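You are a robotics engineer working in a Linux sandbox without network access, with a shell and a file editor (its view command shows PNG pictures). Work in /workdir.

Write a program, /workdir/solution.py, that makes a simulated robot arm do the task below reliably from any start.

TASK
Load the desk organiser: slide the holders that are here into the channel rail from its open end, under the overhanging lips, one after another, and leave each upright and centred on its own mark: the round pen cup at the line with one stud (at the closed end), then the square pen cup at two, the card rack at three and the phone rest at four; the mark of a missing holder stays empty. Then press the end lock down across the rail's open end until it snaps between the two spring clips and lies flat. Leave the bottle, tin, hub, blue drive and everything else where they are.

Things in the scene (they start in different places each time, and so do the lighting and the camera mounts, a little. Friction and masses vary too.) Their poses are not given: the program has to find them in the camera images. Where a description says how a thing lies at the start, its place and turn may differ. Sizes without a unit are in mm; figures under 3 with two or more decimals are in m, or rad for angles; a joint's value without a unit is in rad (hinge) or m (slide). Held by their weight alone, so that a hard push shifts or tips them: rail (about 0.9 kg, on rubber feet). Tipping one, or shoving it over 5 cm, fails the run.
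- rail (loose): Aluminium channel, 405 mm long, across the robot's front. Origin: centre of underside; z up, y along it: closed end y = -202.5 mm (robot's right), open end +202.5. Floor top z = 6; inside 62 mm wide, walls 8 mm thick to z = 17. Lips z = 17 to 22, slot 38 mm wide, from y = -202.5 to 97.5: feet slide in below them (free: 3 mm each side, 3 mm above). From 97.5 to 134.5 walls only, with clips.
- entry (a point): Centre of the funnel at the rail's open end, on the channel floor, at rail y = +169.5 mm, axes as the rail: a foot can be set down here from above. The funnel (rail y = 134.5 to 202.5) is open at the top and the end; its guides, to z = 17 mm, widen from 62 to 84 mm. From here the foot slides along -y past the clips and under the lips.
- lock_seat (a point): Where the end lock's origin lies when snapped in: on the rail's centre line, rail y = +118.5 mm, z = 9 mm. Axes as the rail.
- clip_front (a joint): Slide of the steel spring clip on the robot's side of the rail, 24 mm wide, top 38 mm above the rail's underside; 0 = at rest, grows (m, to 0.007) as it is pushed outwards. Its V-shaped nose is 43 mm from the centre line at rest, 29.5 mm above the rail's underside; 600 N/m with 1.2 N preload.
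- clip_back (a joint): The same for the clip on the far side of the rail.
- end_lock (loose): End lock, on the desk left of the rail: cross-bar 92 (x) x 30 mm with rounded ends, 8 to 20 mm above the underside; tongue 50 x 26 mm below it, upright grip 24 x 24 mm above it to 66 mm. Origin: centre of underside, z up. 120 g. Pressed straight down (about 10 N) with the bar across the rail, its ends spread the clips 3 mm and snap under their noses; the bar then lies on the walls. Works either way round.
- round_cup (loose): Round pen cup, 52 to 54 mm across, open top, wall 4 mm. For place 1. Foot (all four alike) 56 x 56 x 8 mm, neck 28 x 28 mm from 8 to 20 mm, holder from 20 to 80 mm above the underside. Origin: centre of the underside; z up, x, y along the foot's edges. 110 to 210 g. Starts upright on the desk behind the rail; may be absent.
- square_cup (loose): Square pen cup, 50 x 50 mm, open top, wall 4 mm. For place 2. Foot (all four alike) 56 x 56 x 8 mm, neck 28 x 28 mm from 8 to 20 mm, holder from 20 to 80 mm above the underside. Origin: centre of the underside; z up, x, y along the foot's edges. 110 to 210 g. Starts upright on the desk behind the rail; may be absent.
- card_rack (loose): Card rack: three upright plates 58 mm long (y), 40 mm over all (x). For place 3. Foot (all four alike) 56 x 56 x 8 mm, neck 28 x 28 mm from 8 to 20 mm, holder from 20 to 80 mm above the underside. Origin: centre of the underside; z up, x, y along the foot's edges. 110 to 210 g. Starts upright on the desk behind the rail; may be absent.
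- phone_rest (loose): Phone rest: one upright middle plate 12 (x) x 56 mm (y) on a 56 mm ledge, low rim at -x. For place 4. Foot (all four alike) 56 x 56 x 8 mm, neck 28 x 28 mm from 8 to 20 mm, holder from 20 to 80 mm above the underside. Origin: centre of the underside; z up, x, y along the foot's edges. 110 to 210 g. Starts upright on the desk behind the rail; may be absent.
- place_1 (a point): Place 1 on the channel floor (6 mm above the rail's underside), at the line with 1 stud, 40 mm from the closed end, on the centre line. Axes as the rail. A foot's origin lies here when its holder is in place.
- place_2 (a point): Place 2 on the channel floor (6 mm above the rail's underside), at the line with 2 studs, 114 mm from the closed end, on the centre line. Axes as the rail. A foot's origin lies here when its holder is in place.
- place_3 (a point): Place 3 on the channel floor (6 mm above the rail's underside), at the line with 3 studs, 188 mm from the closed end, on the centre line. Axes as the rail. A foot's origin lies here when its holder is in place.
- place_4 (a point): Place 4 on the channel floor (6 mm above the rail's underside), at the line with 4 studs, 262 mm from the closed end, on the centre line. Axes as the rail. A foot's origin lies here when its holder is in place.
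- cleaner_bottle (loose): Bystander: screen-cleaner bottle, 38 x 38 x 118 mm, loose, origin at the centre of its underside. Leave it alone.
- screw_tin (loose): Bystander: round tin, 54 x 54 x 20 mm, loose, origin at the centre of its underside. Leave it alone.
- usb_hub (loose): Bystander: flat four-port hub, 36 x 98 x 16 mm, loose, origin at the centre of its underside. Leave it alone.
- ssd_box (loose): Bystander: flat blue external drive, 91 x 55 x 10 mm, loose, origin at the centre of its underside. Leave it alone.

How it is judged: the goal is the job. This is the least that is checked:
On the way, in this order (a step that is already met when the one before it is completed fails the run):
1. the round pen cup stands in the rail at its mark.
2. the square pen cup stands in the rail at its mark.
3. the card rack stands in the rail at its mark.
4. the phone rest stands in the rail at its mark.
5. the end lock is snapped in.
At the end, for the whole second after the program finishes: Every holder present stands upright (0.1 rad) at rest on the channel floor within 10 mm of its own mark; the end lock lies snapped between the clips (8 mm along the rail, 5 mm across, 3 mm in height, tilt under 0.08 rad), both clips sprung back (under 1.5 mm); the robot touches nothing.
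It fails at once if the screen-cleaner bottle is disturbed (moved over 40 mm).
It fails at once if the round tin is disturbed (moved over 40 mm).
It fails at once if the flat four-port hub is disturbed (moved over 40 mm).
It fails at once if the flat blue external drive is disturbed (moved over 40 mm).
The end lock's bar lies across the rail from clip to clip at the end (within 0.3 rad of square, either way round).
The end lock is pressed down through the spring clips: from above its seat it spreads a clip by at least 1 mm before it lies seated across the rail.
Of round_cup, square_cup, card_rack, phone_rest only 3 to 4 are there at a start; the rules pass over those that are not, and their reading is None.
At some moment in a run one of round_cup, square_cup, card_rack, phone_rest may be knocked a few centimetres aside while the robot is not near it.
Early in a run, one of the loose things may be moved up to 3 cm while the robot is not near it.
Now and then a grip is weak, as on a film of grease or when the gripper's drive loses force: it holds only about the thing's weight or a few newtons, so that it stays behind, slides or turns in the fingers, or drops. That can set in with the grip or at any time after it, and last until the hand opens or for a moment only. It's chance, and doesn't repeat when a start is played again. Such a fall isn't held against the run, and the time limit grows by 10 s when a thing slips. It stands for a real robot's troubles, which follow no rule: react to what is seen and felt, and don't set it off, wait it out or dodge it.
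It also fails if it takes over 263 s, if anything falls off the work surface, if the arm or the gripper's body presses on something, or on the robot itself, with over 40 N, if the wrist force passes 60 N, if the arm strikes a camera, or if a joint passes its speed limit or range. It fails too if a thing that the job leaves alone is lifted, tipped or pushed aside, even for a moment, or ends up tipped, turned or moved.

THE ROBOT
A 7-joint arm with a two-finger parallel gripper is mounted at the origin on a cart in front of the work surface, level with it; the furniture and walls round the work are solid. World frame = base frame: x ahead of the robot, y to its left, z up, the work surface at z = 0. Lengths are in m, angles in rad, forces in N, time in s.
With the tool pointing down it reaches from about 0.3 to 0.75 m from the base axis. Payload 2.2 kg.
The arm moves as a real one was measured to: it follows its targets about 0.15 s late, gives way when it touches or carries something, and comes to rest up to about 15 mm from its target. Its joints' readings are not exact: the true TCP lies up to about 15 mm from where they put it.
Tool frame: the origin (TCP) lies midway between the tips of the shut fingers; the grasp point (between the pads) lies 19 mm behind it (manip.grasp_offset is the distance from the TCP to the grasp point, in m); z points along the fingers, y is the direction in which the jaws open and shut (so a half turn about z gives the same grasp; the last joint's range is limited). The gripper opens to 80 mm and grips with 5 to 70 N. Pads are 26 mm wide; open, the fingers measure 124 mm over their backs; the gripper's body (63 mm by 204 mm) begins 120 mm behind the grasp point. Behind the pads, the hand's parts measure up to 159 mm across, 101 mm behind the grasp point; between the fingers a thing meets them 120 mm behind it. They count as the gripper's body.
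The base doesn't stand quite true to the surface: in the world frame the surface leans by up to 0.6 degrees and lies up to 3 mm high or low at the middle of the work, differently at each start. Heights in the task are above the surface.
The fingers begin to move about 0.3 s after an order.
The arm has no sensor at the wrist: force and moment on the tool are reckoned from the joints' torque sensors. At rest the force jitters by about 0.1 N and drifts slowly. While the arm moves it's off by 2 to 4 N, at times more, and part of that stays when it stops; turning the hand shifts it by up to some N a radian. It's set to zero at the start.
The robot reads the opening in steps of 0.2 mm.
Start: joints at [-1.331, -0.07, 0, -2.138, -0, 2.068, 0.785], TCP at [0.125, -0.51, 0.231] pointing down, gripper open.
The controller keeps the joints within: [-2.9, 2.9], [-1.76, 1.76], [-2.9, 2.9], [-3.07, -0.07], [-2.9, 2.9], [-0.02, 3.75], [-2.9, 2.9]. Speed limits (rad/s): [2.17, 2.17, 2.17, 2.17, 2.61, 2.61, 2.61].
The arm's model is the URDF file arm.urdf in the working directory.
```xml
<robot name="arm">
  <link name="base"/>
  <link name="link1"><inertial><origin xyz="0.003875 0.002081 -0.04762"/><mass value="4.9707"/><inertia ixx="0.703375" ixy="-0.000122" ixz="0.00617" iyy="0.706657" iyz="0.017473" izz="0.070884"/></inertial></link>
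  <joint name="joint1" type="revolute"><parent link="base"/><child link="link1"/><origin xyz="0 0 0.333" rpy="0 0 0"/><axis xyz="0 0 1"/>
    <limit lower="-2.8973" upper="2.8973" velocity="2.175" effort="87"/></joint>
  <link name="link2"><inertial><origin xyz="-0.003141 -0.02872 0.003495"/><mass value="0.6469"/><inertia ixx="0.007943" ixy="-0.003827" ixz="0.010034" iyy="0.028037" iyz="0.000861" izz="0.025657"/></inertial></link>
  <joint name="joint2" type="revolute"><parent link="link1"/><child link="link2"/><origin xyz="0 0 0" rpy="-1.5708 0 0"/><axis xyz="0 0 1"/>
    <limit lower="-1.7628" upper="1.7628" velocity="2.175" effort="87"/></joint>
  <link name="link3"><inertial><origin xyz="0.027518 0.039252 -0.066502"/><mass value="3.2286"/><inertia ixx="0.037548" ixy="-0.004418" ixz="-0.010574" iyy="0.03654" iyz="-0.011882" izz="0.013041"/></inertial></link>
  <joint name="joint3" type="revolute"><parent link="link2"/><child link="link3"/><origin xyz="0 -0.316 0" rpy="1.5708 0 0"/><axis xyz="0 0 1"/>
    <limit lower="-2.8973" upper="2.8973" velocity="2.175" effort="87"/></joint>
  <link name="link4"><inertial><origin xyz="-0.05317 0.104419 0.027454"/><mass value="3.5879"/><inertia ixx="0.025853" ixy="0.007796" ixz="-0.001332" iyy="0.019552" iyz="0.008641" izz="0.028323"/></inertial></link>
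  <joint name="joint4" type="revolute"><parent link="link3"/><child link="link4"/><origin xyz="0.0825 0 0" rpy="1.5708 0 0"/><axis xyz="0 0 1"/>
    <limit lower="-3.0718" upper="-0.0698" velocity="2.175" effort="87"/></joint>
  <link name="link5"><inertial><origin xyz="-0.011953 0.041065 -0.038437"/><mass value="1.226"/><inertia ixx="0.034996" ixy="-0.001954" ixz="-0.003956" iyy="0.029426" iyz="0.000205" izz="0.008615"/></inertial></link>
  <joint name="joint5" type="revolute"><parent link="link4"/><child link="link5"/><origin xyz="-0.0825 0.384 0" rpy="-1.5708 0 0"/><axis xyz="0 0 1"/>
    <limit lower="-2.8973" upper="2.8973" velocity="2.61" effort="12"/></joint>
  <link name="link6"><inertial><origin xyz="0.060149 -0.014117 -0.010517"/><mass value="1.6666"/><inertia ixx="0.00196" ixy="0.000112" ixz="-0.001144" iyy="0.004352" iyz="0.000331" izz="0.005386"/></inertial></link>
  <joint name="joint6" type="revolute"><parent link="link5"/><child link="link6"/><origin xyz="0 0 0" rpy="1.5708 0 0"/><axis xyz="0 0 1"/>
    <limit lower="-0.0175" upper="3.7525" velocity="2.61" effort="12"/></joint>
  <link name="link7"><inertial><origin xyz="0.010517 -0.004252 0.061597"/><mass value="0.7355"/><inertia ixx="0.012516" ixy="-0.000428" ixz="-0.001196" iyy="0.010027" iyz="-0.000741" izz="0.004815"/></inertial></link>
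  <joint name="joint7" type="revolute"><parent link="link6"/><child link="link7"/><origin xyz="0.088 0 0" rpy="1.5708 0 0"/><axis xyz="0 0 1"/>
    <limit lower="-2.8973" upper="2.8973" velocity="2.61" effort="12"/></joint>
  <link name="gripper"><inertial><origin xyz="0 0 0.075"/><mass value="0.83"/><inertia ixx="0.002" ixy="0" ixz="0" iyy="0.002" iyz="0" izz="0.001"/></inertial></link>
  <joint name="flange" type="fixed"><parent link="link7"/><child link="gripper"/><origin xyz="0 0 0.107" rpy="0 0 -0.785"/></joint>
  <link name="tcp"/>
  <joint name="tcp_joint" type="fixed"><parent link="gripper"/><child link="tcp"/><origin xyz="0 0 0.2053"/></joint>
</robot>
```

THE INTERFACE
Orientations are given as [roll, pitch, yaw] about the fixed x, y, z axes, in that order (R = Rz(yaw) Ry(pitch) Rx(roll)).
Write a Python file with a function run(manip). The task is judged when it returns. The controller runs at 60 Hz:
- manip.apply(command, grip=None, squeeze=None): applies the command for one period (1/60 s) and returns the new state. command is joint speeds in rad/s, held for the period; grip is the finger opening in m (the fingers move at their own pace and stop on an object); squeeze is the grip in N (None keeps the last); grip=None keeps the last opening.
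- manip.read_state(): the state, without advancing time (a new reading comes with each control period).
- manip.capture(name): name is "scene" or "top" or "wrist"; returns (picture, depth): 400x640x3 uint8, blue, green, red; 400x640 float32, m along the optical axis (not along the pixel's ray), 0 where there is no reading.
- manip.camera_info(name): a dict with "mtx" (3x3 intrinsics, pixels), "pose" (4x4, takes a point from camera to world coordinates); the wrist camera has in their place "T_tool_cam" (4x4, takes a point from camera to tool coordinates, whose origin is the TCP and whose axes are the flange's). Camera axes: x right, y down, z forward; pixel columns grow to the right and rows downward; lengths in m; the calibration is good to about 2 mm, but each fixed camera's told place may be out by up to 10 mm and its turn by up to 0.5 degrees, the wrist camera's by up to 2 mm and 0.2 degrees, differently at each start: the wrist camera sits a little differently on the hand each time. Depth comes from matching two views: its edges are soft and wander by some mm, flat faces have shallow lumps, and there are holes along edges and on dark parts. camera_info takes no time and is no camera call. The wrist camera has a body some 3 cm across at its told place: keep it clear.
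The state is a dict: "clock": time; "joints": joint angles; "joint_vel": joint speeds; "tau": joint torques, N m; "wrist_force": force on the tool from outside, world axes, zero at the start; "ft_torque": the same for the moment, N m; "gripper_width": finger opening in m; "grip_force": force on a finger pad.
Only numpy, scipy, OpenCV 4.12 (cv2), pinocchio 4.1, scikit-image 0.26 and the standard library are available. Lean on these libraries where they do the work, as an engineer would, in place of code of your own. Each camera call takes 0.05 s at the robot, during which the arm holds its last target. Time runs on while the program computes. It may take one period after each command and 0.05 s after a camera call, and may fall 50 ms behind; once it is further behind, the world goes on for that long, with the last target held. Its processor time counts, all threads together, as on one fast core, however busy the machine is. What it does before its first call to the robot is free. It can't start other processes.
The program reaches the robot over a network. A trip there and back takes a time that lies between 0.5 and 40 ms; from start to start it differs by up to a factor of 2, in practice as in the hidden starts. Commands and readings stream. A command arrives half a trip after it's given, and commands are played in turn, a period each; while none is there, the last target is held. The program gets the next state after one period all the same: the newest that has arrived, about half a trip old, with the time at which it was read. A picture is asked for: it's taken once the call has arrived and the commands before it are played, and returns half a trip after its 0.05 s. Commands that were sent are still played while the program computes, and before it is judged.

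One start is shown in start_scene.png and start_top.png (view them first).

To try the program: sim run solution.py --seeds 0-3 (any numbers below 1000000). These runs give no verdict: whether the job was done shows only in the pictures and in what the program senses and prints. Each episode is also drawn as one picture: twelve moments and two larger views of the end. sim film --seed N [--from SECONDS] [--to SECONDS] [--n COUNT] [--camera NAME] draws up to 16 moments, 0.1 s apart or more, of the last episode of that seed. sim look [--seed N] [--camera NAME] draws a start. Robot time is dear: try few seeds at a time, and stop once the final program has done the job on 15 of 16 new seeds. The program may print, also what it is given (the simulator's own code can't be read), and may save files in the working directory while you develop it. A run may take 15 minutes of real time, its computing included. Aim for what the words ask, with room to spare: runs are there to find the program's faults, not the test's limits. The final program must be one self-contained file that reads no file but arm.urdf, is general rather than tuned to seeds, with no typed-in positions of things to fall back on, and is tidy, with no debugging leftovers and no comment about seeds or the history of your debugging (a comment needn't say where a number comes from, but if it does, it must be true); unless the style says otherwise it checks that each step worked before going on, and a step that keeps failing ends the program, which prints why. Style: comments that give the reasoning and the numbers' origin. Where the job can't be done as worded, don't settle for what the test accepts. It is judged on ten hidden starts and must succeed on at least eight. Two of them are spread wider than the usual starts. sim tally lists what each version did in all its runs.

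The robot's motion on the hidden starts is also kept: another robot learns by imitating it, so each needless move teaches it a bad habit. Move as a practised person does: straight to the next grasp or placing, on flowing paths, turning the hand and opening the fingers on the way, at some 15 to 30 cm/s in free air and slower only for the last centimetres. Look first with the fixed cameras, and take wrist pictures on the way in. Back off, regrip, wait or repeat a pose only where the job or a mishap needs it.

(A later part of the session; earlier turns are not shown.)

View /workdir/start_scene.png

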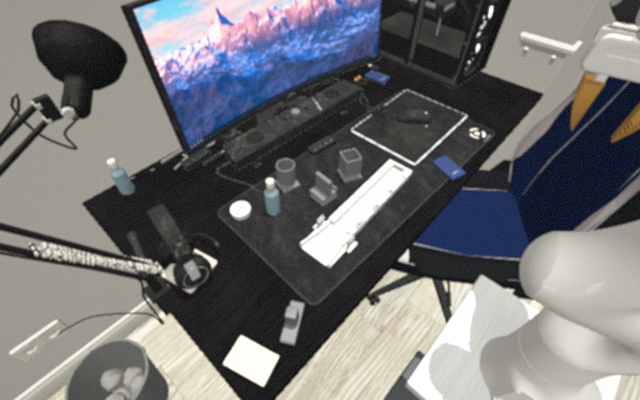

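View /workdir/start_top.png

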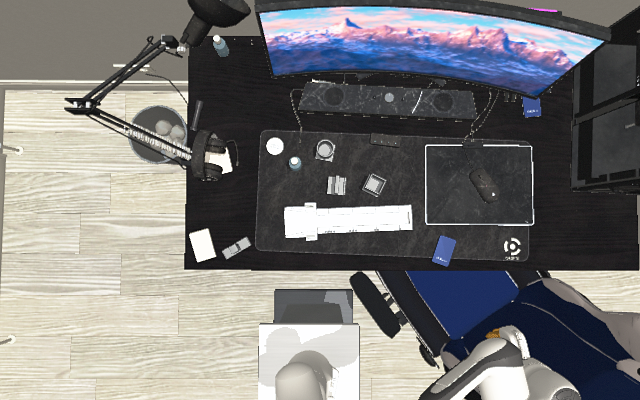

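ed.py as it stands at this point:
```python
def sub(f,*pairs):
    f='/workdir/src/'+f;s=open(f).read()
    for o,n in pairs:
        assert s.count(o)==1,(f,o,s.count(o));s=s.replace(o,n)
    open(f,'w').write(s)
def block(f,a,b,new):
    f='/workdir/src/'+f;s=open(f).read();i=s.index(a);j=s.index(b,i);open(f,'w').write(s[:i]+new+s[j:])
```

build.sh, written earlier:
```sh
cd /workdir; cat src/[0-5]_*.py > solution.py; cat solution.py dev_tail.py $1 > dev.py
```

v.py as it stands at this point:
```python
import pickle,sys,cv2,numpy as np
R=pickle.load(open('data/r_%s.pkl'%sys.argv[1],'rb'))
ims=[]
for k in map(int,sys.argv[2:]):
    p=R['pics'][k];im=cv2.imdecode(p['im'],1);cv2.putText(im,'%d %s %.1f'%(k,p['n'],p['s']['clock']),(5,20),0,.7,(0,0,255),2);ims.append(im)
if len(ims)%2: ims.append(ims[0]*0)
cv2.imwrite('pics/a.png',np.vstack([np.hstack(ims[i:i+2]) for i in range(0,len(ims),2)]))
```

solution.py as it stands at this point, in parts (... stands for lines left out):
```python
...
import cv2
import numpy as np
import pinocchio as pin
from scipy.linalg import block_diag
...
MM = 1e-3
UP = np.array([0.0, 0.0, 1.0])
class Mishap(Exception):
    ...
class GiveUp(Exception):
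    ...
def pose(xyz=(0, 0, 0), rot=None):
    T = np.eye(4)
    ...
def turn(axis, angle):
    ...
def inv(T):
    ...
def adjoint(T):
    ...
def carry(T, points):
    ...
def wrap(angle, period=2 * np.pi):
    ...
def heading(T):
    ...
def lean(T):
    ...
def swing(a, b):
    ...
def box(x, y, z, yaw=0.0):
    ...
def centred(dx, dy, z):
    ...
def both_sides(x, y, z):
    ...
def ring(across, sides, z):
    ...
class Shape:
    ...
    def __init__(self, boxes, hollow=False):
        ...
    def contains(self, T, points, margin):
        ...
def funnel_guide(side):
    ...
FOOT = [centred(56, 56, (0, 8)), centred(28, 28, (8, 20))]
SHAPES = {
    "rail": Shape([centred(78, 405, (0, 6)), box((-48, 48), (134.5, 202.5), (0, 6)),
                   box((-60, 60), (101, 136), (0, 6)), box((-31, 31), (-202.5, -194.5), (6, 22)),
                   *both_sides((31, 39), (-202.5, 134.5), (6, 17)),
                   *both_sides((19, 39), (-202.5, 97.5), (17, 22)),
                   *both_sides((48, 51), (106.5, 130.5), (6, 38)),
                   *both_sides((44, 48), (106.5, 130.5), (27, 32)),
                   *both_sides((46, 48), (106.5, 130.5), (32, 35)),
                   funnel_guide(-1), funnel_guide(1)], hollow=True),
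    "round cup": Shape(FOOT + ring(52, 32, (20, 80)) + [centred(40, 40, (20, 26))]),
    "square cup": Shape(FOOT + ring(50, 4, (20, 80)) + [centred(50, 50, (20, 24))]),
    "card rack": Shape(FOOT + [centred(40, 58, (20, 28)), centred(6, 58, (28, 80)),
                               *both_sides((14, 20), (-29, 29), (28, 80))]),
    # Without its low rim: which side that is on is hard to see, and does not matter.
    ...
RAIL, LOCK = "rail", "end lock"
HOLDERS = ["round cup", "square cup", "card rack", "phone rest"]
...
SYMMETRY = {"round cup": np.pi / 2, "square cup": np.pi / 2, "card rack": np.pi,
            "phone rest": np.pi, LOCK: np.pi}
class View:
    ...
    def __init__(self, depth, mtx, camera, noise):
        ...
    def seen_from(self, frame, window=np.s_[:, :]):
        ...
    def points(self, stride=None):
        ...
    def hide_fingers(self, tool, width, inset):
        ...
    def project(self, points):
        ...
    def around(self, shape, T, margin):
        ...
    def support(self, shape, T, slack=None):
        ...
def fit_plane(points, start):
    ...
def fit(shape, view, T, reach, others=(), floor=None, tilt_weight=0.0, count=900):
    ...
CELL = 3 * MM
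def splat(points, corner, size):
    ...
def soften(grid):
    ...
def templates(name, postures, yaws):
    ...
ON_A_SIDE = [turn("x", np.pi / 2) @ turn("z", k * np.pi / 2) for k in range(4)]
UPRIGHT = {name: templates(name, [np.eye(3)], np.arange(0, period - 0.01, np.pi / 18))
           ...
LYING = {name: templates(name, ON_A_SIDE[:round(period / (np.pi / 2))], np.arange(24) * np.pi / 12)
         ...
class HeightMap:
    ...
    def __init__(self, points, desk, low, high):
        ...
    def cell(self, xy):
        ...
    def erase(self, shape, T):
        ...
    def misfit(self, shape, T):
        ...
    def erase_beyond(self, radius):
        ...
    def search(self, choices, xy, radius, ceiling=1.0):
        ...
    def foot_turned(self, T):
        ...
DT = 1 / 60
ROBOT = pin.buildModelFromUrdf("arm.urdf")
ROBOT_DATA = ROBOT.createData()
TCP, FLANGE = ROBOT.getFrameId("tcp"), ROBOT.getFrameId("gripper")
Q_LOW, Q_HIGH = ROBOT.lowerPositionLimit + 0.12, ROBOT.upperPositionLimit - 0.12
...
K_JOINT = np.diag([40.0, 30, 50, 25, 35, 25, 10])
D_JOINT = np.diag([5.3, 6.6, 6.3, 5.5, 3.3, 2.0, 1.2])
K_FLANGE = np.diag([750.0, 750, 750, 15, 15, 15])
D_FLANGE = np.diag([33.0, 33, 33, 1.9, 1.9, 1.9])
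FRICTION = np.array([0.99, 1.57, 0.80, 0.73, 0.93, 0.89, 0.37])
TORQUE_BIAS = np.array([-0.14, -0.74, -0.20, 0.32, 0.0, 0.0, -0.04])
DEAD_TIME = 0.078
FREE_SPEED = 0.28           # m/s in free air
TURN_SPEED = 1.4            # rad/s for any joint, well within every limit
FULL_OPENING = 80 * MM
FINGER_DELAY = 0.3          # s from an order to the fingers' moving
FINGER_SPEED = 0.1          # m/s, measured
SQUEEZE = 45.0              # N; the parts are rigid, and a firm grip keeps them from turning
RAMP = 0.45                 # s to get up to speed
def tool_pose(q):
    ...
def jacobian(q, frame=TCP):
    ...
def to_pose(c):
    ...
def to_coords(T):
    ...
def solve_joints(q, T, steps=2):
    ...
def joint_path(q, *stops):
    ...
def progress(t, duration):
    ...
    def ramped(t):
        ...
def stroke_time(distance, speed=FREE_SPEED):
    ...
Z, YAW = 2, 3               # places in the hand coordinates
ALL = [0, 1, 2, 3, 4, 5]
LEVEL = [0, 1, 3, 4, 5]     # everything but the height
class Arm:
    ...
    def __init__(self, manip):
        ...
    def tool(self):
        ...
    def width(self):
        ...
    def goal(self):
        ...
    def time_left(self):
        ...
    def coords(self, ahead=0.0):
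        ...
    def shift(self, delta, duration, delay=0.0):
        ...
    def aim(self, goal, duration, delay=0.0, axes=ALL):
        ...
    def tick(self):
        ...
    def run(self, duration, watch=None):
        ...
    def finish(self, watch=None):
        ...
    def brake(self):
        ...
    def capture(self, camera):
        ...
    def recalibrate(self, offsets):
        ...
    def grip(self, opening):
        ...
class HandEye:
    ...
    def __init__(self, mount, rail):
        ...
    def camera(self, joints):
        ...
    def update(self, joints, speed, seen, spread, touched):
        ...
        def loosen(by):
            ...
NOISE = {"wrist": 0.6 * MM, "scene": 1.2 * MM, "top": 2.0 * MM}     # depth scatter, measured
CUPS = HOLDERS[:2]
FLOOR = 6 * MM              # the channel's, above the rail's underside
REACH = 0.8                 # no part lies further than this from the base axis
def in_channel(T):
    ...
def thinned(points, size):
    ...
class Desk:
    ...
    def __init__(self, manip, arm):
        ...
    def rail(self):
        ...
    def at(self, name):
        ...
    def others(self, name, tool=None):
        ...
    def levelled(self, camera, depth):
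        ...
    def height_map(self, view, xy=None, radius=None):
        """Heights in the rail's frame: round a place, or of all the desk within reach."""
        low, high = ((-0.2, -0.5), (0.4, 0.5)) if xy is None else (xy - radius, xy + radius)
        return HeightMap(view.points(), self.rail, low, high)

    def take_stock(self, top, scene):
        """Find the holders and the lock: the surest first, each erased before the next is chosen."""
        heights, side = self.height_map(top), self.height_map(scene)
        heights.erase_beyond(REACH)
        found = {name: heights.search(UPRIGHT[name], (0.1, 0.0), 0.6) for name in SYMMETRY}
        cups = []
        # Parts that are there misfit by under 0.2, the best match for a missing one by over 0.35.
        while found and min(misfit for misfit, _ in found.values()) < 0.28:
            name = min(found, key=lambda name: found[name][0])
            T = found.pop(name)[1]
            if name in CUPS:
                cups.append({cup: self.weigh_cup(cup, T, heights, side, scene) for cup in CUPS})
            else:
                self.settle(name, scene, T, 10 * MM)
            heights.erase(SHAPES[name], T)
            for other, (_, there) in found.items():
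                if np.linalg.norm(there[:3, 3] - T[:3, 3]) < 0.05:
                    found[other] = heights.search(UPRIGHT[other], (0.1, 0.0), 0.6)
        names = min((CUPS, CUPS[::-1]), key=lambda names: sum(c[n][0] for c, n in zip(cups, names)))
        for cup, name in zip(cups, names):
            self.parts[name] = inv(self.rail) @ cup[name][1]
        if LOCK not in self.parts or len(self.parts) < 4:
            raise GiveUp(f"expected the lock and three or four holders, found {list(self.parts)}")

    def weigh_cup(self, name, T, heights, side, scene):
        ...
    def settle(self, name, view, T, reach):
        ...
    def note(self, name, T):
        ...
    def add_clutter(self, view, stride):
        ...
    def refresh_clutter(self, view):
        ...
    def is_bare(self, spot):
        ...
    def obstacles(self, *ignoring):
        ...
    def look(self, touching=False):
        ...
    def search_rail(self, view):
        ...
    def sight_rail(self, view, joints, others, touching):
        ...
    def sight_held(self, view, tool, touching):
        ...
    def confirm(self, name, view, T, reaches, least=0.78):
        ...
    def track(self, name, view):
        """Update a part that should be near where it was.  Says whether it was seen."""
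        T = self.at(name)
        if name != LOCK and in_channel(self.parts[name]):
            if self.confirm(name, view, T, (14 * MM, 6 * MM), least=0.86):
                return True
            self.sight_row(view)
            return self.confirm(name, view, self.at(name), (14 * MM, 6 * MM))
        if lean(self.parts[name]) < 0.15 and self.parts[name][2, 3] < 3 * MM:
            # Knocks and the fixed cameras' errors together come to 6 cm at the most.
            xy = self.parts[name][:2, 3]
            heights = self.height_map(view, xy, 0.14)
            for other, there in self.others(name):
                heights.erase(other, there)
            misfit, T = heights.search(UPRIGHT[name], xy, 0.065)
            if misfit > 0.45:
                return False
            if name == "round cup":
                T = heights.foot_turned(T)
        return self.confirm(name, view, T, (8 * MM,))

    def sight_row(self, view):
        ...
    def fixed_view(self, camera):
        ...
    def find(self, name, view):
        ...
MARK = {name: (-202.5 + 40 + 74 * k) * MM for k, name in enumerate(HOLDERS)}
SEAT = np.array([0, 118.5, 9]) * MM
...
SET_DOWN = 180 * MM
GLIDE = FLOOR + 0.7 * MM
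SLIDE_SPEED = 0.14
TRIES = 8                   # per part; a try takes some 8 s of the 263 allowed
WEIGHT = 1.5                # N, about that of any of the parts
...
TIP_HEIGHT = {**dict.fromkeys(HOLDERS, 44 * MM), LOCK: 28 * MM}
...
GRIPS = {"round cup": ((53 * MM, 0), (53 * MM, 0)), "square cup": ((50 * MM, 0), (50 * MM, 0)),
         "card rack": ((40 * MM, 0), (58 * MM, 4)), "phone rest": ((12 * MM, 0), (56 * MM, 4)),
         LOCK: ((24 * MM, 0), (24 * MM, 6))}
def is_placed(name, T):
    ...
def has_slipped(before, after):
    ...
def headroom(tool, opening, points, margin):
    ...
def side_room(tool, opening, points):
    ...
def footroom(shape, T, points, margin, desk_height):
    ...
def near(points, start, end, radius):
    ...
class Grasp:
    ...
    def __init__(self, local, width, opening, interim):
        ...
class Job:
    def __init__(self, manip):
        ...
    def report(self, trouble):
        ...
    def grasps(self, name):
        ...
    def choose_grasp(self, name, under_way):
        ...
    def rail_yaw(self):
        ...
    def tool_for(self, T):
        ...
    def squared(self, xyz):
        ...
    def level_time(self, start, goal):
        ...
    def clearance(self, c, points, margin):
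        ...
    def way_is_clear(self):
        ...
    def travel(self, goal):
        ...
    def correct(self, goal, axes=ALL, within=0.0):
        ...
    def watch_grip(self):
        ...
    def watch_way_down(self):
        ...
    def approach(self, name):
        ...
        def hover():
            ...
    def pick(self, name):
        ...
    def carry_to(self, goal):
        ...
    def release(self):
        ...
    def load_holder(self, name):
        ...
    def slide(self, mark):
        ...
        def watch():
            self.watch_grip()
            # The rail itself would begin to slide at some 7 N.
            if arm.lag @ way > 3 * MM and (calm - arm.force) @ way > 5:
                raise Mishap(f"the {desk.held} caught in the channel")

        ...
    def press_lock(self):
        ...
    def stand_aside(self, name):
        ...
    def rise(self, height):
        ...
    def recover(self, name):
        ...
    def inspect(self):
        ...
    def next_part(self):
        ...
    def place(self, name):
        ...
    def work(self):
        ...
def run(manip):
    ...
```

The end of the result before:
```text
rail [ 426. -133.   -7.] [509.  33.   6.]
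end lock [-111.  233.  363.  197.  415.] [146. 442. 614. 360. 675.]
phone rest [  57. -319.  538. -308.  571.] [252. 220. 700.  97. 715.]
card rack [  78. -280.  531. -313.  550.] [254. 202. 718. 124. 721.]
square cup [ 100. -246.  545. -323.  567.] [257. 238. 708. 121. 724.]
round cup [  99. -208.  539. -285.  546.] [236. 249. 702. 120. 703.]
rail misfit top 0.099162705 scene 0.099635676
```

```bash
cd /workdir && python3 t3.py > /tmp/before.txt; python3 - <<'E'
from ed import *
sub('4_desk.py',("((-0.2, -0.5), (0.4, 0.5)) if","((-0.25, -0.55), (0.42, 0.67)) if"),
("found = {name: heights.search(UPRIGHT[name], (0.1, 0.0), 0.6)","found = {name: heights.search(UPRIGHT[name], (0, 0), REACH)"),
("heights.search(UPRIGHT[other], (0.1, 0.0), 0.6)","heights.search(UPRIGHT[other], (0, 0), REACH)"),
("# Knocks and the fixed cameras' errors together come to 6 cm at the most.","# The search covers a knock of a few centimetres plus the fixed cameras' error."))
sub('5_job.py',("# The rail itself would begin to slide at some 7 N.","# Not much more than this would slide the rail itself, which weighs only 9 N."))
E
sh build.sh; python3 t3.py > /tmp/after.txt; diff <(cut -d'[' -f3 /tmp/before.txt) <(cut -d'[' -f3 /tmp/after.txt) | cut -c1-170 | head -60; cut -c1-50 /tmp/after.txt | head -5; python3 - <<'E'
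exec(open('/workdir/solution.py').read())
q0=np.array([0,0,0,-2.2,0,2.2,-.8]);s=to_coords(tool_pose(q0))
for r in (.72,.74,.76,.78,.8,.82):
    g=np.array([r,0,.044,1.57,0,0]);p,ok=joint_path(q0,s,g+[0,0,.07,0,0,0],g);print(r,ok,p[6,3].round(2),p[-1,3].round(2))
E
```

```text
1,5c1,5
< 'ro y119 o79  p0.00 r20', 'sq y119 o76  p0.00 r20', 'ca y129 o66  p0.00 r20', 'ph y25 o38  p0.00 r20', 'en y87 o50  p0.45 r20']
< 'ro y34 o79  p0.00 r20', 'sq y80 o76  p0.00 r14', 'ca y87 o66  p0.00 r11', 'ph y84 o38  p0.00 r20', 'en y110 o50  p0.00 r20']
< 'ro y78 o79  p0.00 r20', 'ca y139 o66  p0.00 r20', 'ph y133 o38  p0.00 r20', 'en y19 o50  p0.25 r20']
< 'ro y125 o79  p0.00 r20', 'ca y105 o66  p0.00 r20', 'ph y10 o38  p0.00 r20', 'en y45 o50  p0.25 r14']
< 'ro y115 o79  p0.00 r18', 'sq y133 o76  p0.00 r20', 'ph y3 o38  p0.00 r20', 'en y74 o50  p0.45 r8']
---
> 'ro y118 o79  p0.00 r20', 'sq y119 o76  p0.00 r20', 'ca y129 o66  p0.00 r20', 'ph y25 o38  p0.00 r20', 'en y87 o50  p0.45 r20']
> 'ro y37 o79  p0.00 r20', 'sq y80 o76  p0.00 r14', 'ca y87 o66  p0.00 r11', 'ph y84 o38  p0.00 r20', 'en y110 o50  p0.00 r20']
> 'ro y75 o79  p0.00 r20', 'ca y139 o66  p0.00 r20', 'ph y133 o38  p0.00 r20', 'en y19 o50  p0.25 r20']
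> 'ro y128 o79  p0.00 r20', 'ca y105 o66  p0.00 r20', 'ph y10 o38  p0.00 r20', 'en y45 o50  p0.25 r14']
> 'ro y107 o79  p0.00 r18', 'sq y133 o76  p0.00 r20', 'ph y3 o38  p0.00 r20', 'en y74 o50  p0.45 r8']
7,17c7,17
< 'ro y82 o79  p0.00 r20', 'sq y95 o76  p0.00 r20', 'ca y149 o66  p0.00 r20', 'en y153 o50  p0.00 r20']
< 'ro y132 o79  p0.00 r20', 'sq y59 o76  p0.00 r20', 'ph y91 o38  p0.00 r20', 'en y74 o50  p0.25 r20']
< 'ro y142 o79  p0.00 r20', 'ca y52 o66  p0.00 r20', 'ph y91 o38  p0.00 r20', 'en y108 o50  p0.45 r13']
< 'ro y117 o79  p0.00 r20', 'sq y124 o76  p0.00 r20', 'ca y162 o66  p0.00 r20', 'ph y50 o38  p0.00 r20', 'en y65 o50 INTERIM p0.25 r20']
< 'ro y112 o79  p0.00 r20', 'sq y86 o76  p0.00 r20', 'ca y41 o66  p0.00 r20', 'ph y6 o38  p0.00 r16', 'en y180 o50  p0.25 r16']
< 'ro y79 o79  p0.00 r20', 'sq y140 o76  p0.00 r20', 'ca y67 o66  p0.00 r20', 'ph y138 o38  p0.00 r11', 'en y54 o50  p0.00 r13']
< 'ro y83 o79  p0.00 r16', 'ca y117 o66  p0.00 r20', 'ph y27 o38  p0.00 r20', 'en y81 o50  p0.00 r20']
< 'ro y56 o79  p0.00 r20', 'sq y69 o76  p0.00 r20', 'ca y130 o66  p0.00 r20', 'ph y22 o38  p0.00 r20', 'en y81 o50  p0.00 r15']
< 'ro y64 o79  p0.00 r20', 'sq y114 o76  p0.00 r20', 'ca y69 o66  p0.00 r15', 'en y15 o50  p0.25 r20']
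< 'ro y84 o79  p0.00 r20', 'sq y116 o76  p0.00 r20', 'ca y27 o66  p0.00 r20', 'ph y62 o38  p0.00 r20', 'en y195 o50  p0.00 r20']
< 'ro y129 o79  p0.00 r20', 'sq y78 o76  p0.00 r20', 'ca y154 o66  p0.00 r20', 'ph y62 o38  p0.00 r20', 'en y86 o50  p0.00 r20']
---
> 'ro y78 o79  p0.00 r20', 'sq y95 o76  p0.00 r20', 'ca y149 o66  p0.00 r20', 'en y153 o50  p0.00 r20']
> 'ro y126 o79  p0.00 r20', 'sq y59 o76  p0.00 r20', 'ph y91 o38  p0.00 r20', 'en y74 o50  p0.25 r20']
> 'ro y143 o79  p0.00 r20', 'ca y52 o66  p0.00 r20', 'ph y91 o38  p0.00 r20', 'en y108 o50  p0.45 r13']
> 'ro y115 o79  p0.00 r20', 'sq y124 o76  p0.00 r20', 'ca y162 o66  p0.00 r20', 'ph y50 o38  p0.00 r20', 'en y65 o50 INTERIM p0.25 r20']
> 'ro y119 o79  p0.00 r20', 'sq y86 o76  p0.00 r20', 'ca y41 o66  p0.00 r20', 'ph y6 o38  p0.00 r16', 'en y180 o50  p0.25 r16']
> 'ro y60 o79  p0.00 r20', 'sq y140 o76  p0.00 r20', 'ca y67 o66  p0.00 r20', 'ph y138 o38  p0.00 r11', 'en y54 o50  p0.00 r13']
> 'ro y87 o79  p0.00 r16', 'ca y117 o66  p0.00 r20', 'ph y27 o38  p0.00 r20', 'en y81 o50  p0.00 r20']
> 'ro y48 o79  p0.00 r20', 'sq y69 o76  p0.00 r20', 'ca y131 o66  p0.00 r20', 'ph y22 o38  p0.00 r20', 'en y81 o50  p0.00 r15']
> 'ro y61 o79  p0.00 r20', 'sq y114 o76  p0.00 r20', 'ca y69 o66  p0.00 r15', 'en y15 o50  p0.25 r20']
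> 'ro y81 o79  p0.00 r20', 'sq y115 o76  p0.00 r20', 'ca y27 o66  p0.00 r20', 'ph y62 o38  p0.00 r20', 'en y195 o50  p0.00 r20']
> 'ro y131 o79  p0.00 r20', 'sq y78 o76  p0.00 r20', 'ca y154 o66  p0.00 r20', 'ph y62 o38  p0.00 r20', 'en y86 o50  p0.00 r20']
20,26c20,26
< 'ro y104 o79  p0.00 r20', 'sq y74 o76  p0.00 r20', 'ca y11 o66  p0.00 r20', 'en y47 o50  p0.00 r20']
< 'ro y48 o79  p0.00 r20', 'sq y88 o76  p0.00 r20', 'ca y168 o66  p0.00 r20', 'ph y45 o38  p0.00 r20', 'en y73 o50  p0.00 r20']
< 'ro y98 o79  p0.00 r20', 'sq y75 o76  p0.00 r15', 'ca y10 o66  p0.00 r14', 'ph y16 o38  p0.00 r20', 'en y55 o50  p0.00 r20']
< 'ro y131 o79  p0.00 r20', 'sq y77 o76  p0.00 r20', 'ca y9 o66  p0.00 r20', 'ph y67 o38  p0.00 r20', 'en y89 o50  p0.00 r20']
< 'ro y112 o79  p0.00 r20', 'ca y104 o66  p0.00 r20', 'ph y17 o38  p0.00 r20', 'en y124 o50  p0.00 r20']
< 'ro y53 o79  p0.00 r20', 'sq y51 o76  p0.00 r20', 'ca y57 o66  p0.00 r20', 'ph y9 o38  p0.00 r20', 'en y57 o50  p0.00 r20']
< 'ro y58 o79  p0.00 r20', 'sq y68 o76  p0.00 r20', 'ca y7 o66  p0.00 r19', 'ph y116 o38  p0.00 r20', 'en y90 o50  p0.25 r20']
---
> 'ro y101 o79  p0.00 r20', 'sq y74 o76  p0.00 r20', 'ca y11 o66  p0.00 r20', 'en y47 o50  p0.00 r20']
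> 'ro y45 o79  p0.00 r20', 'sq y88 o76  p0.00 r20', 'ca y168 o66  p0.00 r20', 'ph y45 o38  p0.00 r20', 'en y73 o50  p0.00 r20']
> 'ro y103 o79  p0.00 r20', 'sq y75 o76  p0.00 r15', 'ca y10 o66  p0.00 r14', 'ph y16 o38  p0.00 r20', 'en y55 o50  p0.00 r20']
> 'ro y133 o79  p0.00 r20', 'sq y77 o76  p0.00 r20', 'ca y9 o66  p0.00 r20', 'ph y67 o38  p0.00 r20', 'en y89 o50  p0.00 r20']
> 'ro y114 o79  p0.00 r20', 'ca y104 o66  p0.00 r20', 'ph y17 o38  p0.00 r20', 'en y124 o50  p0.00 r20']
> 'ro y54 o79  p0.00 r20', 'sq y51 o76  p0.00 r20', 'ca y57 o66  p0.00 r20', 'ph y9 o38  p0.00 r20', 'en y57 o50  p0.00 r20']
> 'ro y60 o79  p0.00 r20', 'sq y68 o76  p0.00 r20', 'ca y7 o66  p0.00 r19', 'ph y116 o38  p0.00 r20', 'en y90 o50  p0.25 r20']
28,32c28,32
< 'ro y99 o79  p0.00 r20', 'sq y53 o76  p0.00 r20', 'ca y146 o66  p0.00 r20', 'ph y140 o38  p0.00 r20', 'en y176 o50  p0.00 r20']
< 'ro y50 o79  p0.00 r20', 'sq y78 o76  p0.00 r20', 'ca y84 o66  p0.00 r20', 'en y130 o50  p0.45 r20']
< 'ro y129 o79  p0.00 r20', 'sq y85 o76  p0.00 r20', 'ca y161 o66  p0.00 r20', 'ph y11 o38  p0.00 r20', 'en y180 o50  p0.00 r20']
< 'ro y127 o79  p0.00 r20', 'sq y73 o76  p0.00 r20', 'ca y84 o66  p0.00 r20', 'ph y29 o38  p0.00 r20', 'en y6 o50  p0.00 r20']
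< 'ro y79 o79  p0.00 r19', 'sq y52 o76  p0.00 r20', 'ph y49 o38  p0.00 r20', 'en y165 o50  p0.00 r16']
---
> 'ro y87 o79  p0.00 r20', 'sq y53 o76  p0.00 r20', 'ca y146 o66  p0.00 r20', 'ph y140 o38  p0.00 r20', 'en y176 o50  p0.00 r20']
0 1.53s 3124 ['-0.34', '0.34'] ['ro y118 o79  p0.0
1 1.56s 2910 ['0.24', '-0.18'] ['ro y37 o79  p0.00
2 1.56s 3325 ['-0.48'] ['ro y75 o79  p0.00 r20', '
3 1.50s 3063 ['-0.22'] ['ro y128 o79  p0.00 r20', 
4 1.58s 3138 ['0.30', '-0.33'] ['ro y107 o79  p0.0
0.72 True -1.43 -1.47
0.74 True -1.3 -1.34
0.76 True -1.15 -1.2
0.78 True -0.95 -1.02
0.8 False -0.6 -0.75
0.82 False -0.19 -0.58
```

```bash
cd /workdir && diff <(cut -d'[' -f3 /tmp/before.txt | sed 's/ y[-0-9]* o[^,]*//g') <(cut -d'[' -f3 /tmp/after.txt| sed 's/ y[-0-9]* o[^,]*//g') && echo same; cut -d'[' -f2 /tmp/after.txt | tr '\n' ' '; grep -c '!!!' /tmp/after.txt; sim run solution.py --seeds 45-48
```

```text
same
'-0.34', '0.34']  '0.24', '-0.18']  '-0.48']  '-0.22']  '0.30', '-0.33']  '0.25']  '0.21', '-0.36']  '-0.41', '0.52']  '-0.27']  '-0.10', '0.28']  '0.27', '-0.17']  '-0.24', '0.29']  '-0.24']  '-0.21', '0.25']  '0.19', '-0.27']  '-0.37', '0.22']  '-0.26', '0.16']  '0.27']  '0.31']  '-0.41', '0.28']  '0.33', '-0.28']  '0.31', '-0.30']  '0.27', '-0.40']  '-0.44']  '0.32', '-0.26']  '-0.27', '0.29']  '0.27', '-0.44']  '-0.39', '0.16']  '-0.18', '0.20']  '0.29', '-0.32']  '0.25', '-0.21']  '-0.36', '0.44']  '0.17']  '0.19', '-0.28']  '-0.34']  '0.29', '-0.26']  '-0.33', '0.23']  '0.28']  '-0.22', '0.20']  '-0.46', '0.26']  0
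seed 45: ran (33.47 s, 0.6 s of it while the program computed)
  peaks (forces smoothed over 0.04 s; joint_speed as a share of its limit): {'wrist_N': 9.61, 'joint_speed': 0.62}
  printed:
    done: the holders stand on their marks and the end lock is in
seed 46: ran (35.79 s, 0.7 s of it while the program computed)
  peaks (forces smoothed over 0.04 s; joint_speed as a share of its limit): {'wrist_N': 10.14, 'joint_speed': 0.57}
  printed:
    done: the holders stand on their marks and the end lock is in
seed 47: ran (42.62 s, 0.65 s of it while the program computed)
  peaks (forces smoothed over 0.04 s; joint_speed as a share of its limit): {'wrist_N': 11.03, 'joint_speed': 0.62}
  printed:
    done: the holders stand on their marks and the end lock is in
seed 48: ran (34.23 s, 0.6 s of it while the program computed)
  peaks (forces smoothed over 0.04 s; joint_speed as a share of its limit): {'wrist_N': 11.07, 'joint_speed': 0.59}
  printed:
    done: the holders stand on their marks and the end lock is in
seed 45 drawn, picture: /workdir/pics/film_98_45.png
seed 46 drawn, picture: /workdir/pics/film_98_46.png
seed 47 drawn, picture: /workdir/pics/film_98_47.png
seed 48 drawn, picture: /workdir/pics/film_98_48.png
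4 run
```

```bash
cd /workdir && cat > m.py <<'E'
import sys,glob,cv2,numpy as np,os
rows=[]
for s in sys.argv[1:]:
    f=max(glob.glob('pics/film_*_%s.png'%s),key=os.path.getmtime);im=cv2.imread(f)
    w=im[675:,130:500].copy();cv2.putText(w,s,(5,30),0,1,(0,255,255),2)
    rows.append(np.hstack([np.vstack([im[:225,:300],im[450:675,900:]]),w]))
if len(rows)%2: rows.append(rows[0]*0)
cv2.imwrite('pics/a.png',np.vstack([np.hstack(rows[i:i+2]) for i in range(0,len(rows),2)]))
E
python3 m.py 45 46 47 48
```

View /workdir/pics/a.png

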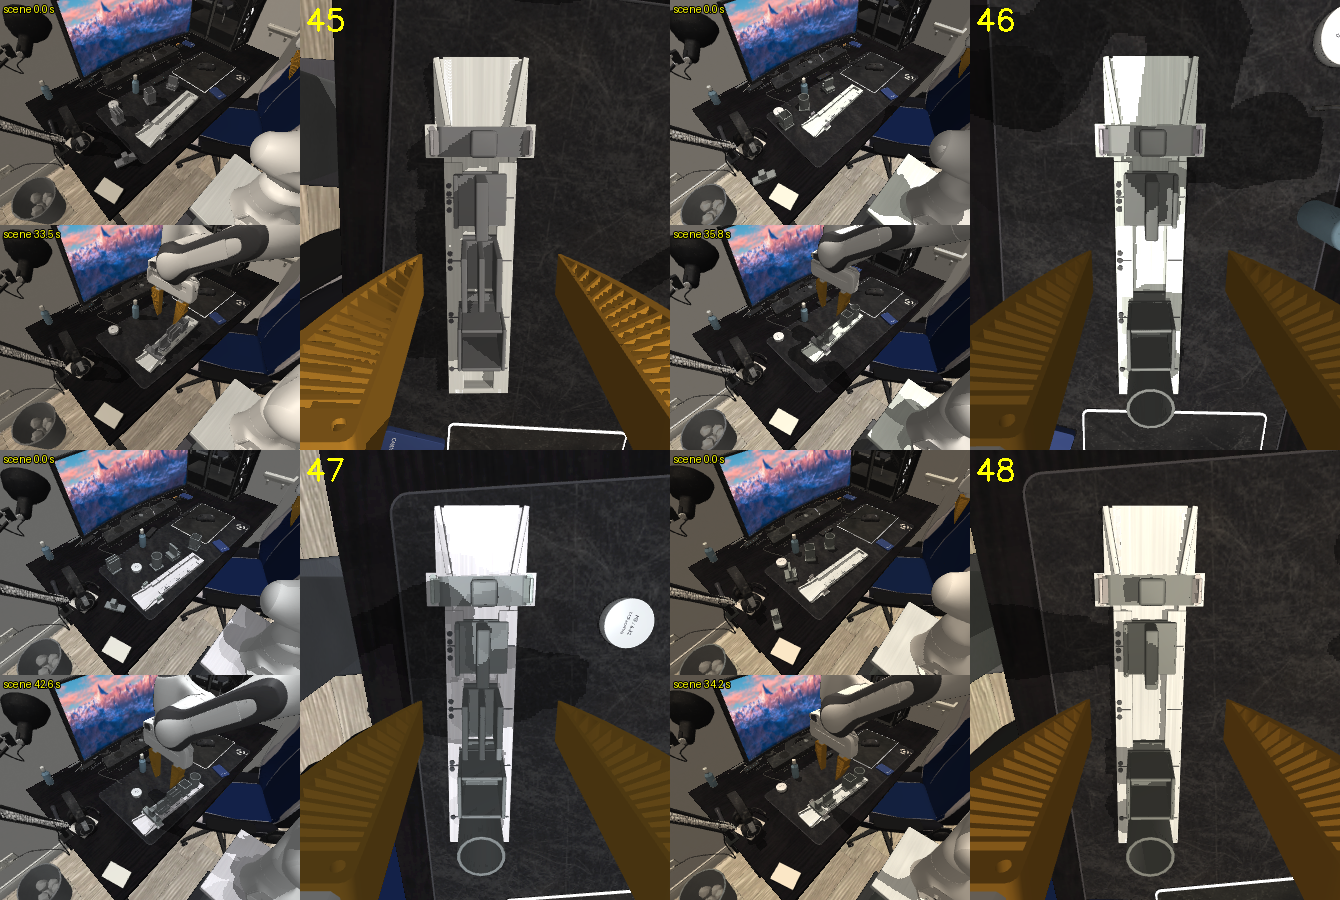

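```bash
cd /workdir && sim run solution.py --seeds 49-54 | grep -v drawn; python3 m.py 49 50 51 52 53 54
```

View /workdir/pics/a.png

```text
seed 49: ran (35.23 s, 0.66 s of it while the program computed)
  peaks (forces smoothed over 0.04 s; joint_speed as a share of its limit): {'wrist_N': 10.89, 'joint_speed': 0.48}
  printed:
    done: the holders stand on their marks and the end lock is in
seed 50: ran (35.21 s, 0.63 s of it while the program computed)
  peaks (forces smoothed over 0.04 s; joint_speed as a share of its limit): {'wrist_N': 12.1, 'joint_speed': 0.61}
  printed:
    done: the holders stand on their marks and the end lock is in
seed 51: ran (35.29 s, 0.67 s of it while the program computed)
  peaks (forces smoothed over 0.04 s; joint_speed as a share of its limit): {'wrist_N': 12.55, 'joint_speed': 0.59}
  printed:
    done: the holders stand on their marks and the end lock is in
seed 52: ran (41.68 s, 0.62 s of it while the program computed)
  peaks (forces smoothed over 0.04 s; joint_speed as a share of its limit): {'wrist_N': 10.71, 'joint_speed': 0.55}
  printed:
    done: the holders stand on their marks and the end lock is in
seed 53: ran (41.87 s, 0.62 s of it while the program computed)
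  peaks (forces smoothed over 0.04 s; joint_speed as a share of its limit): {'wrist_N': 11.28, 'joint_speed': 0.59}
  printed:
    done: the holders stand on their marks and the end lock is in
seed 54: ran (34.6 s, 0.56 s of it while the program computed)
  peaks (forces smoothed over 0.04 s; joint_speed as a share of its limit): {'wrist_N': 12.25, 'joint_speed': 0.63}
  printed:
    done: the holders stand on their marks and the end lock is in
6 run
```

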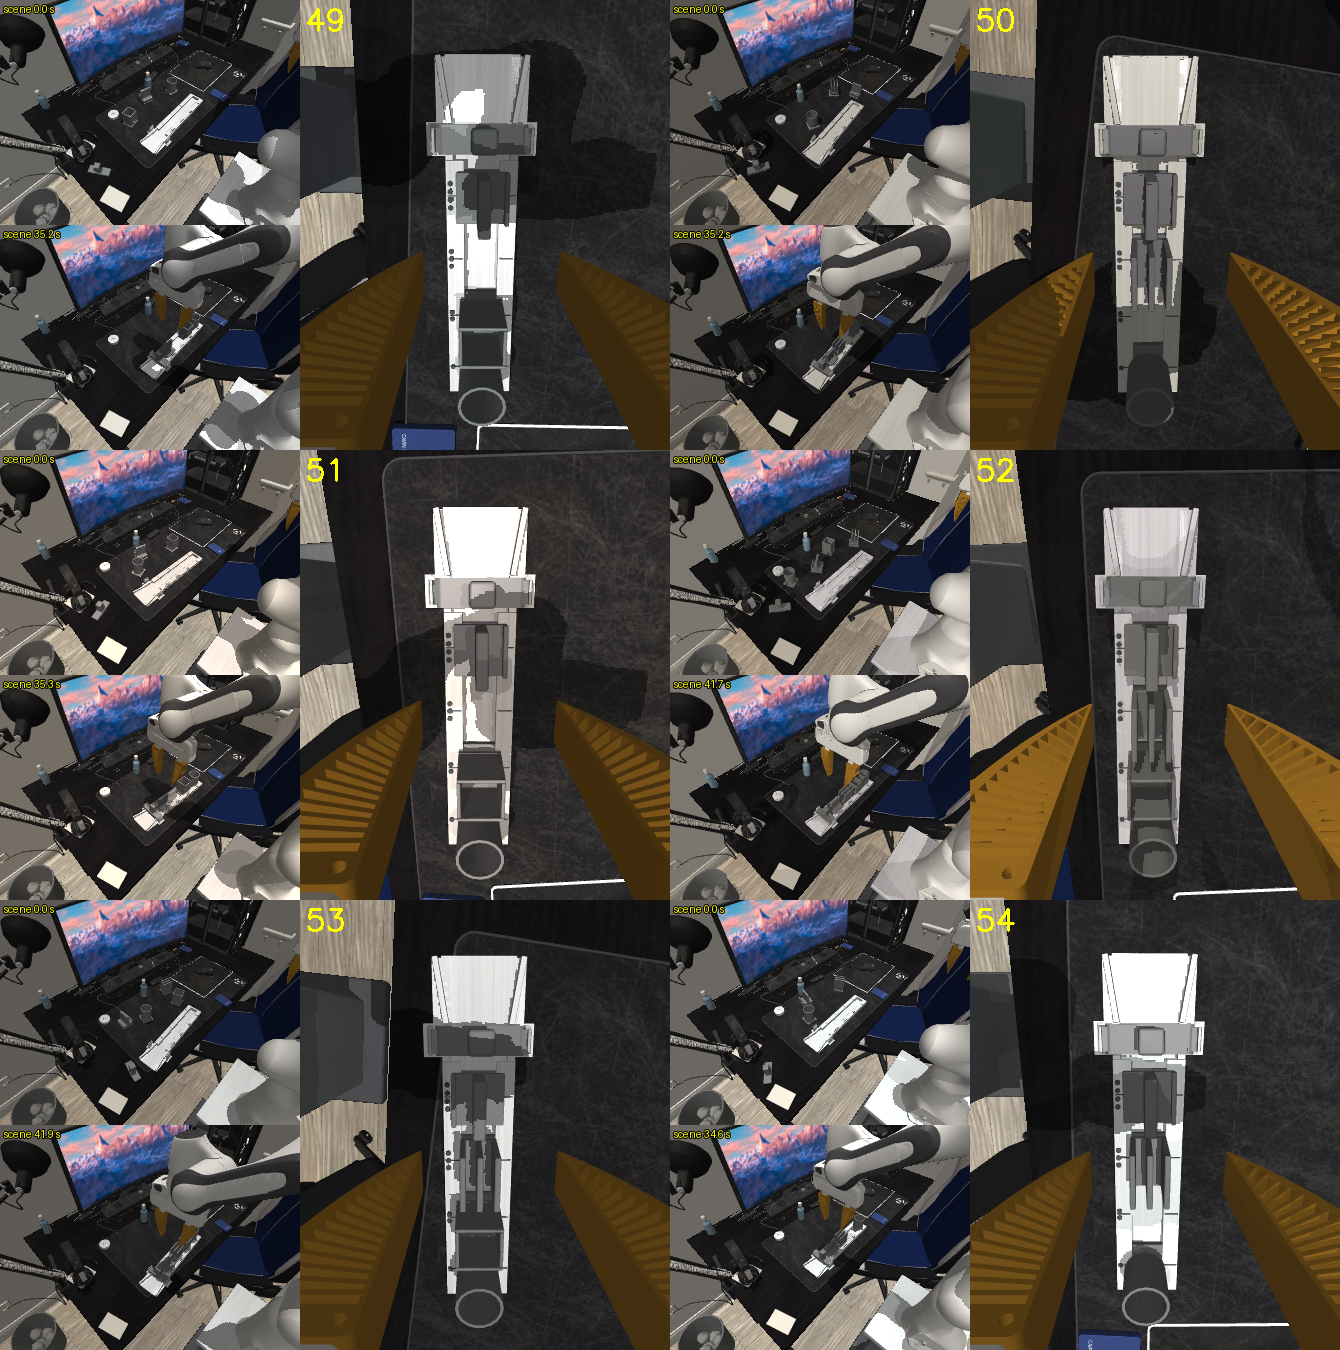

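```bash
cd /workdir && sim run solution.py --seeds 55-60 | grep -v drawn; python3 m.py 55 56 57 58 59 60
```

View /workdir/pics/a.png

```text
seed 55: ran (34.19 s, 0.6 s of it while the program computed)
  peaks (forces smoothed over 0.04 s; joint_speed as a share of its limit): {'wrist_N': 11.51, 'joint_speed': 0.65}
  printed:
    done: the holders stand on their marks and the end lock is in
seed 56: ran (43.28 s, 1.08 s of it while the program computed)
  peaks (forces smoothed over 0.04 s; joint_speed as a share of its limit): {'wrist_N': 11.82, 'joint_speed': 0.64}
  printed:
    21.1 s: the card rack slid in the fingers as it was lifted
    34.1 s: the end lock slid in the fingers as it was lifted
    done: the holders stand on their marks and the end lock is in
seed 57: ran (42.39 s, 0.67 s of it while the program computed)
  peaks (forces smoothed over 0.04 s; joint_speed as a share of its limit): {'wrist_N': 11.38, 'joint_speed': 0.56}
  printed:
    done: the holders stand on their marks and the end lock is in
seed 58: ran (41.51 s, 0.65 s of it while the program computed)
  peaks (forces smoothed over 0.04 s; joint_speed as a share of its limit): {'wrist_N': 11.85, 'joint_speed': 0.54}
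  printed:
    done: the holders stand on their marks and the end lock is in
seed 59: ran (46.81 s, 0.86 s of it while the program computed)
  peaks (forces smoothed over 0.04 s; joint_speed as a share of its limit): {'wrist_N': 12.45, 'joint_speed': 0.62}
  printed:
    29.3 s: the phone rest slid in the fingers as it was lifted
    done: the holders stand on their marks and the end lock is in
seed 60: ran (42.56 s, 0.6 s of it while the program computed)
  peaks (forces smoothed over 0.04 s; joint_speed as a share of its limit): {'wrist_N': 10.92, 'joint_speed': 0.63}
  printed:
    done: the holders stand on their marks and the end lock is in
6 run
```

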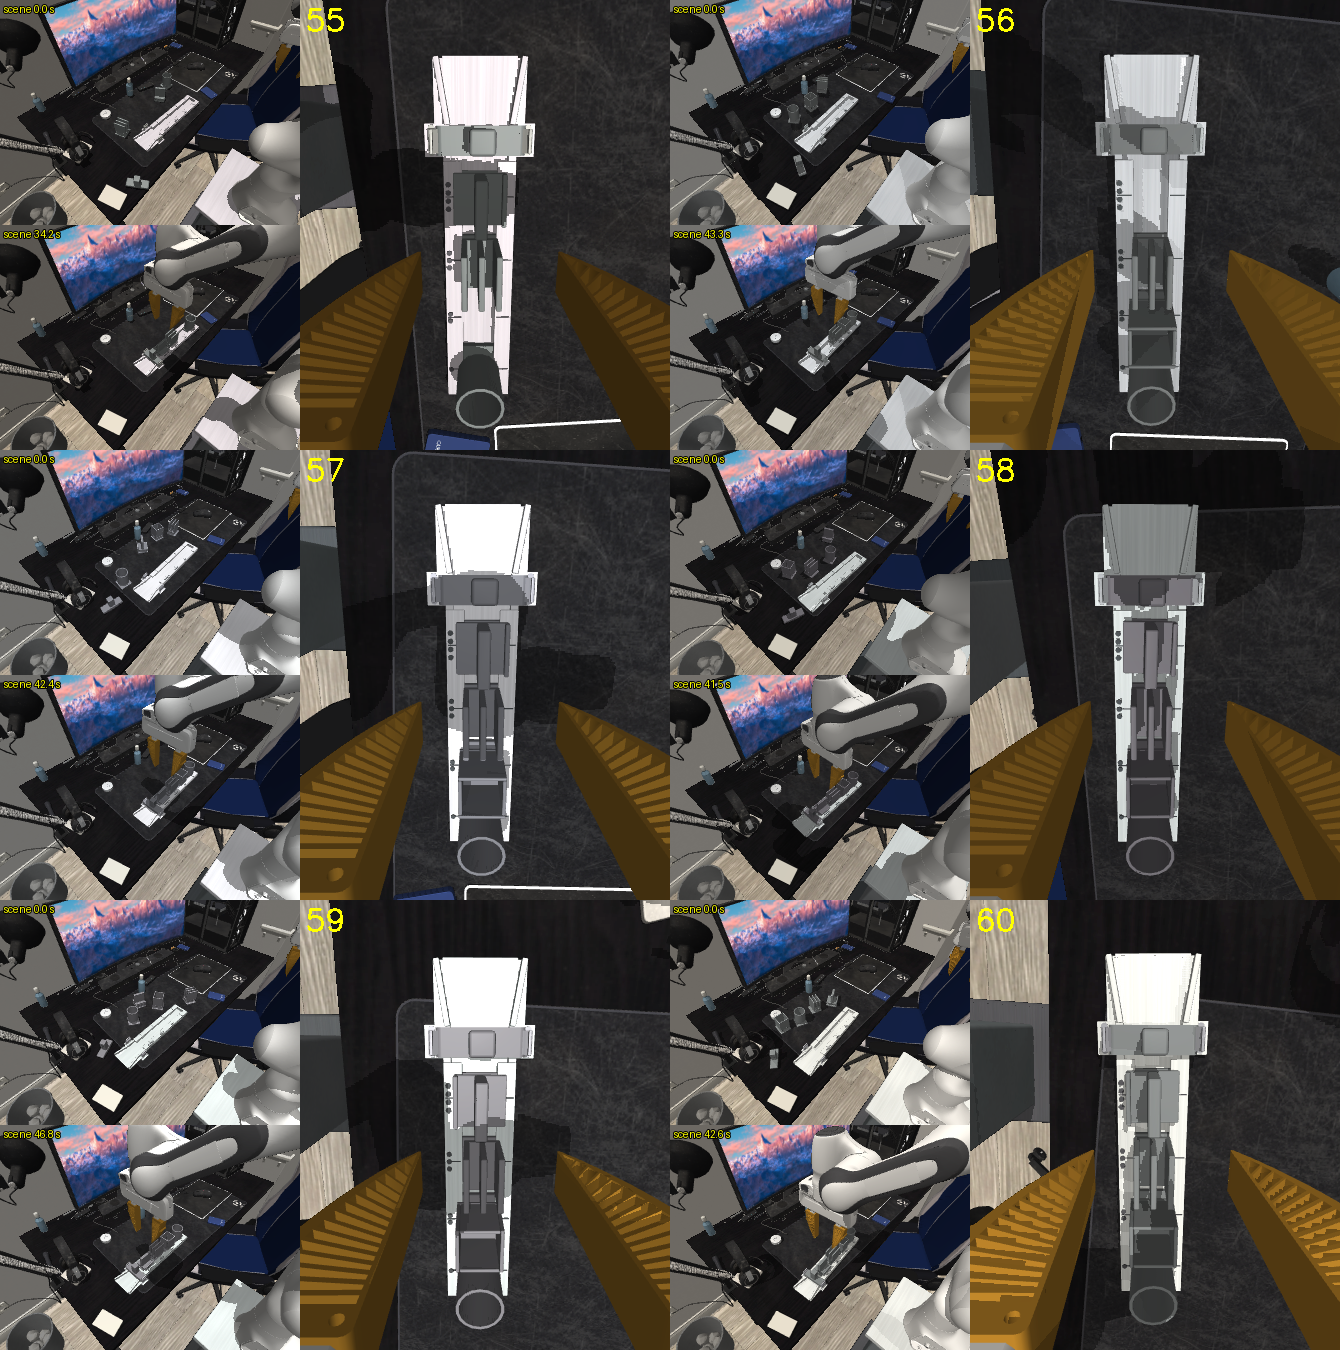

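```bash
cd /workdir && sim tally | tail -25; grep -n "open(\|import \|urdf\|seed" solution.py; cat src/[0-5]_*.py | cmp - solution.py && wc -l solution.py
```

```text
versions 1-3: 11 runs
version 4, probe2.py: 1 runs, on seeds 2; peak wrist force 2 N, highest fall 0 mm, largest shift of a thing to be left alone 0 mm
version 5, probe0.py: 32 runs, on seeds 8-39; peak wrist force 0 N, highest fall 0 mm, largest shift of a thing to be left alone 2 mm
version 6, dev.py: 2 runs, on seeds 0-1; peak wrist force 12 N, highest fall 0 mm, largest shift of a thing to be left alone 3 mm
version 7, dev.py: 8 runs, on seeds 1-8; peak wrist force 12 N, highest fall 0 mm, largest shift of a thing to be left alone 6 mm
version 8, dev.py: 8 runs, on seeds 6,9-15; peak wrist force 14 N, highest fall 0 mm, largest shift of a thing to be left alone 4 mm
version 9, dev.py: 1 runs, on seeds 9; peak wrist force 13 N, highest fall 0 mm, largest shift of a thing to be left alone 0 mm
version 10, dev.py: 6 runs, on seeds 16-21; peak wrist force 26 N, highest fall 534 mm, largest shift of a thing to be left alone 6 mm
version 11, dev.py: 8 runs, on seeds 20,22-28; peak wrist force 31 N, highest fall 79 mm, largest shift of a thing to be left alone 1 mm
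version 12, dev.py: 12 runs, on seeds 29-40; peak wrist force 19 N, highest fall 2 mm, largest shift of a thing to be left alone 0 mm
version 13, dev.py: 1 runs, on seeds 34; peak wrist force 11 N, highest fall 0 mm, largest shift of a thing to be left alone 0 mm
version 14, dev.py: 4 runs, on seeds 41-44; peak wrist force 13 N, highest fall 0 mm, largest shift of a thing to be left alone 0 mm
version 15, solution.py as it stands: 16 runs, on seeds 45-60; peak wrist force 13 N, highest fall 0 mm, largest shift of a thing to be left alone 0 mm
11:import cv2
12:import numpy as np
13:import pinocchio as pin
14:from scipy.linalg import block_diag
418:ROBOT = pin.buildModelFromUrdf("arm.urdf")
1637 solution.py
```

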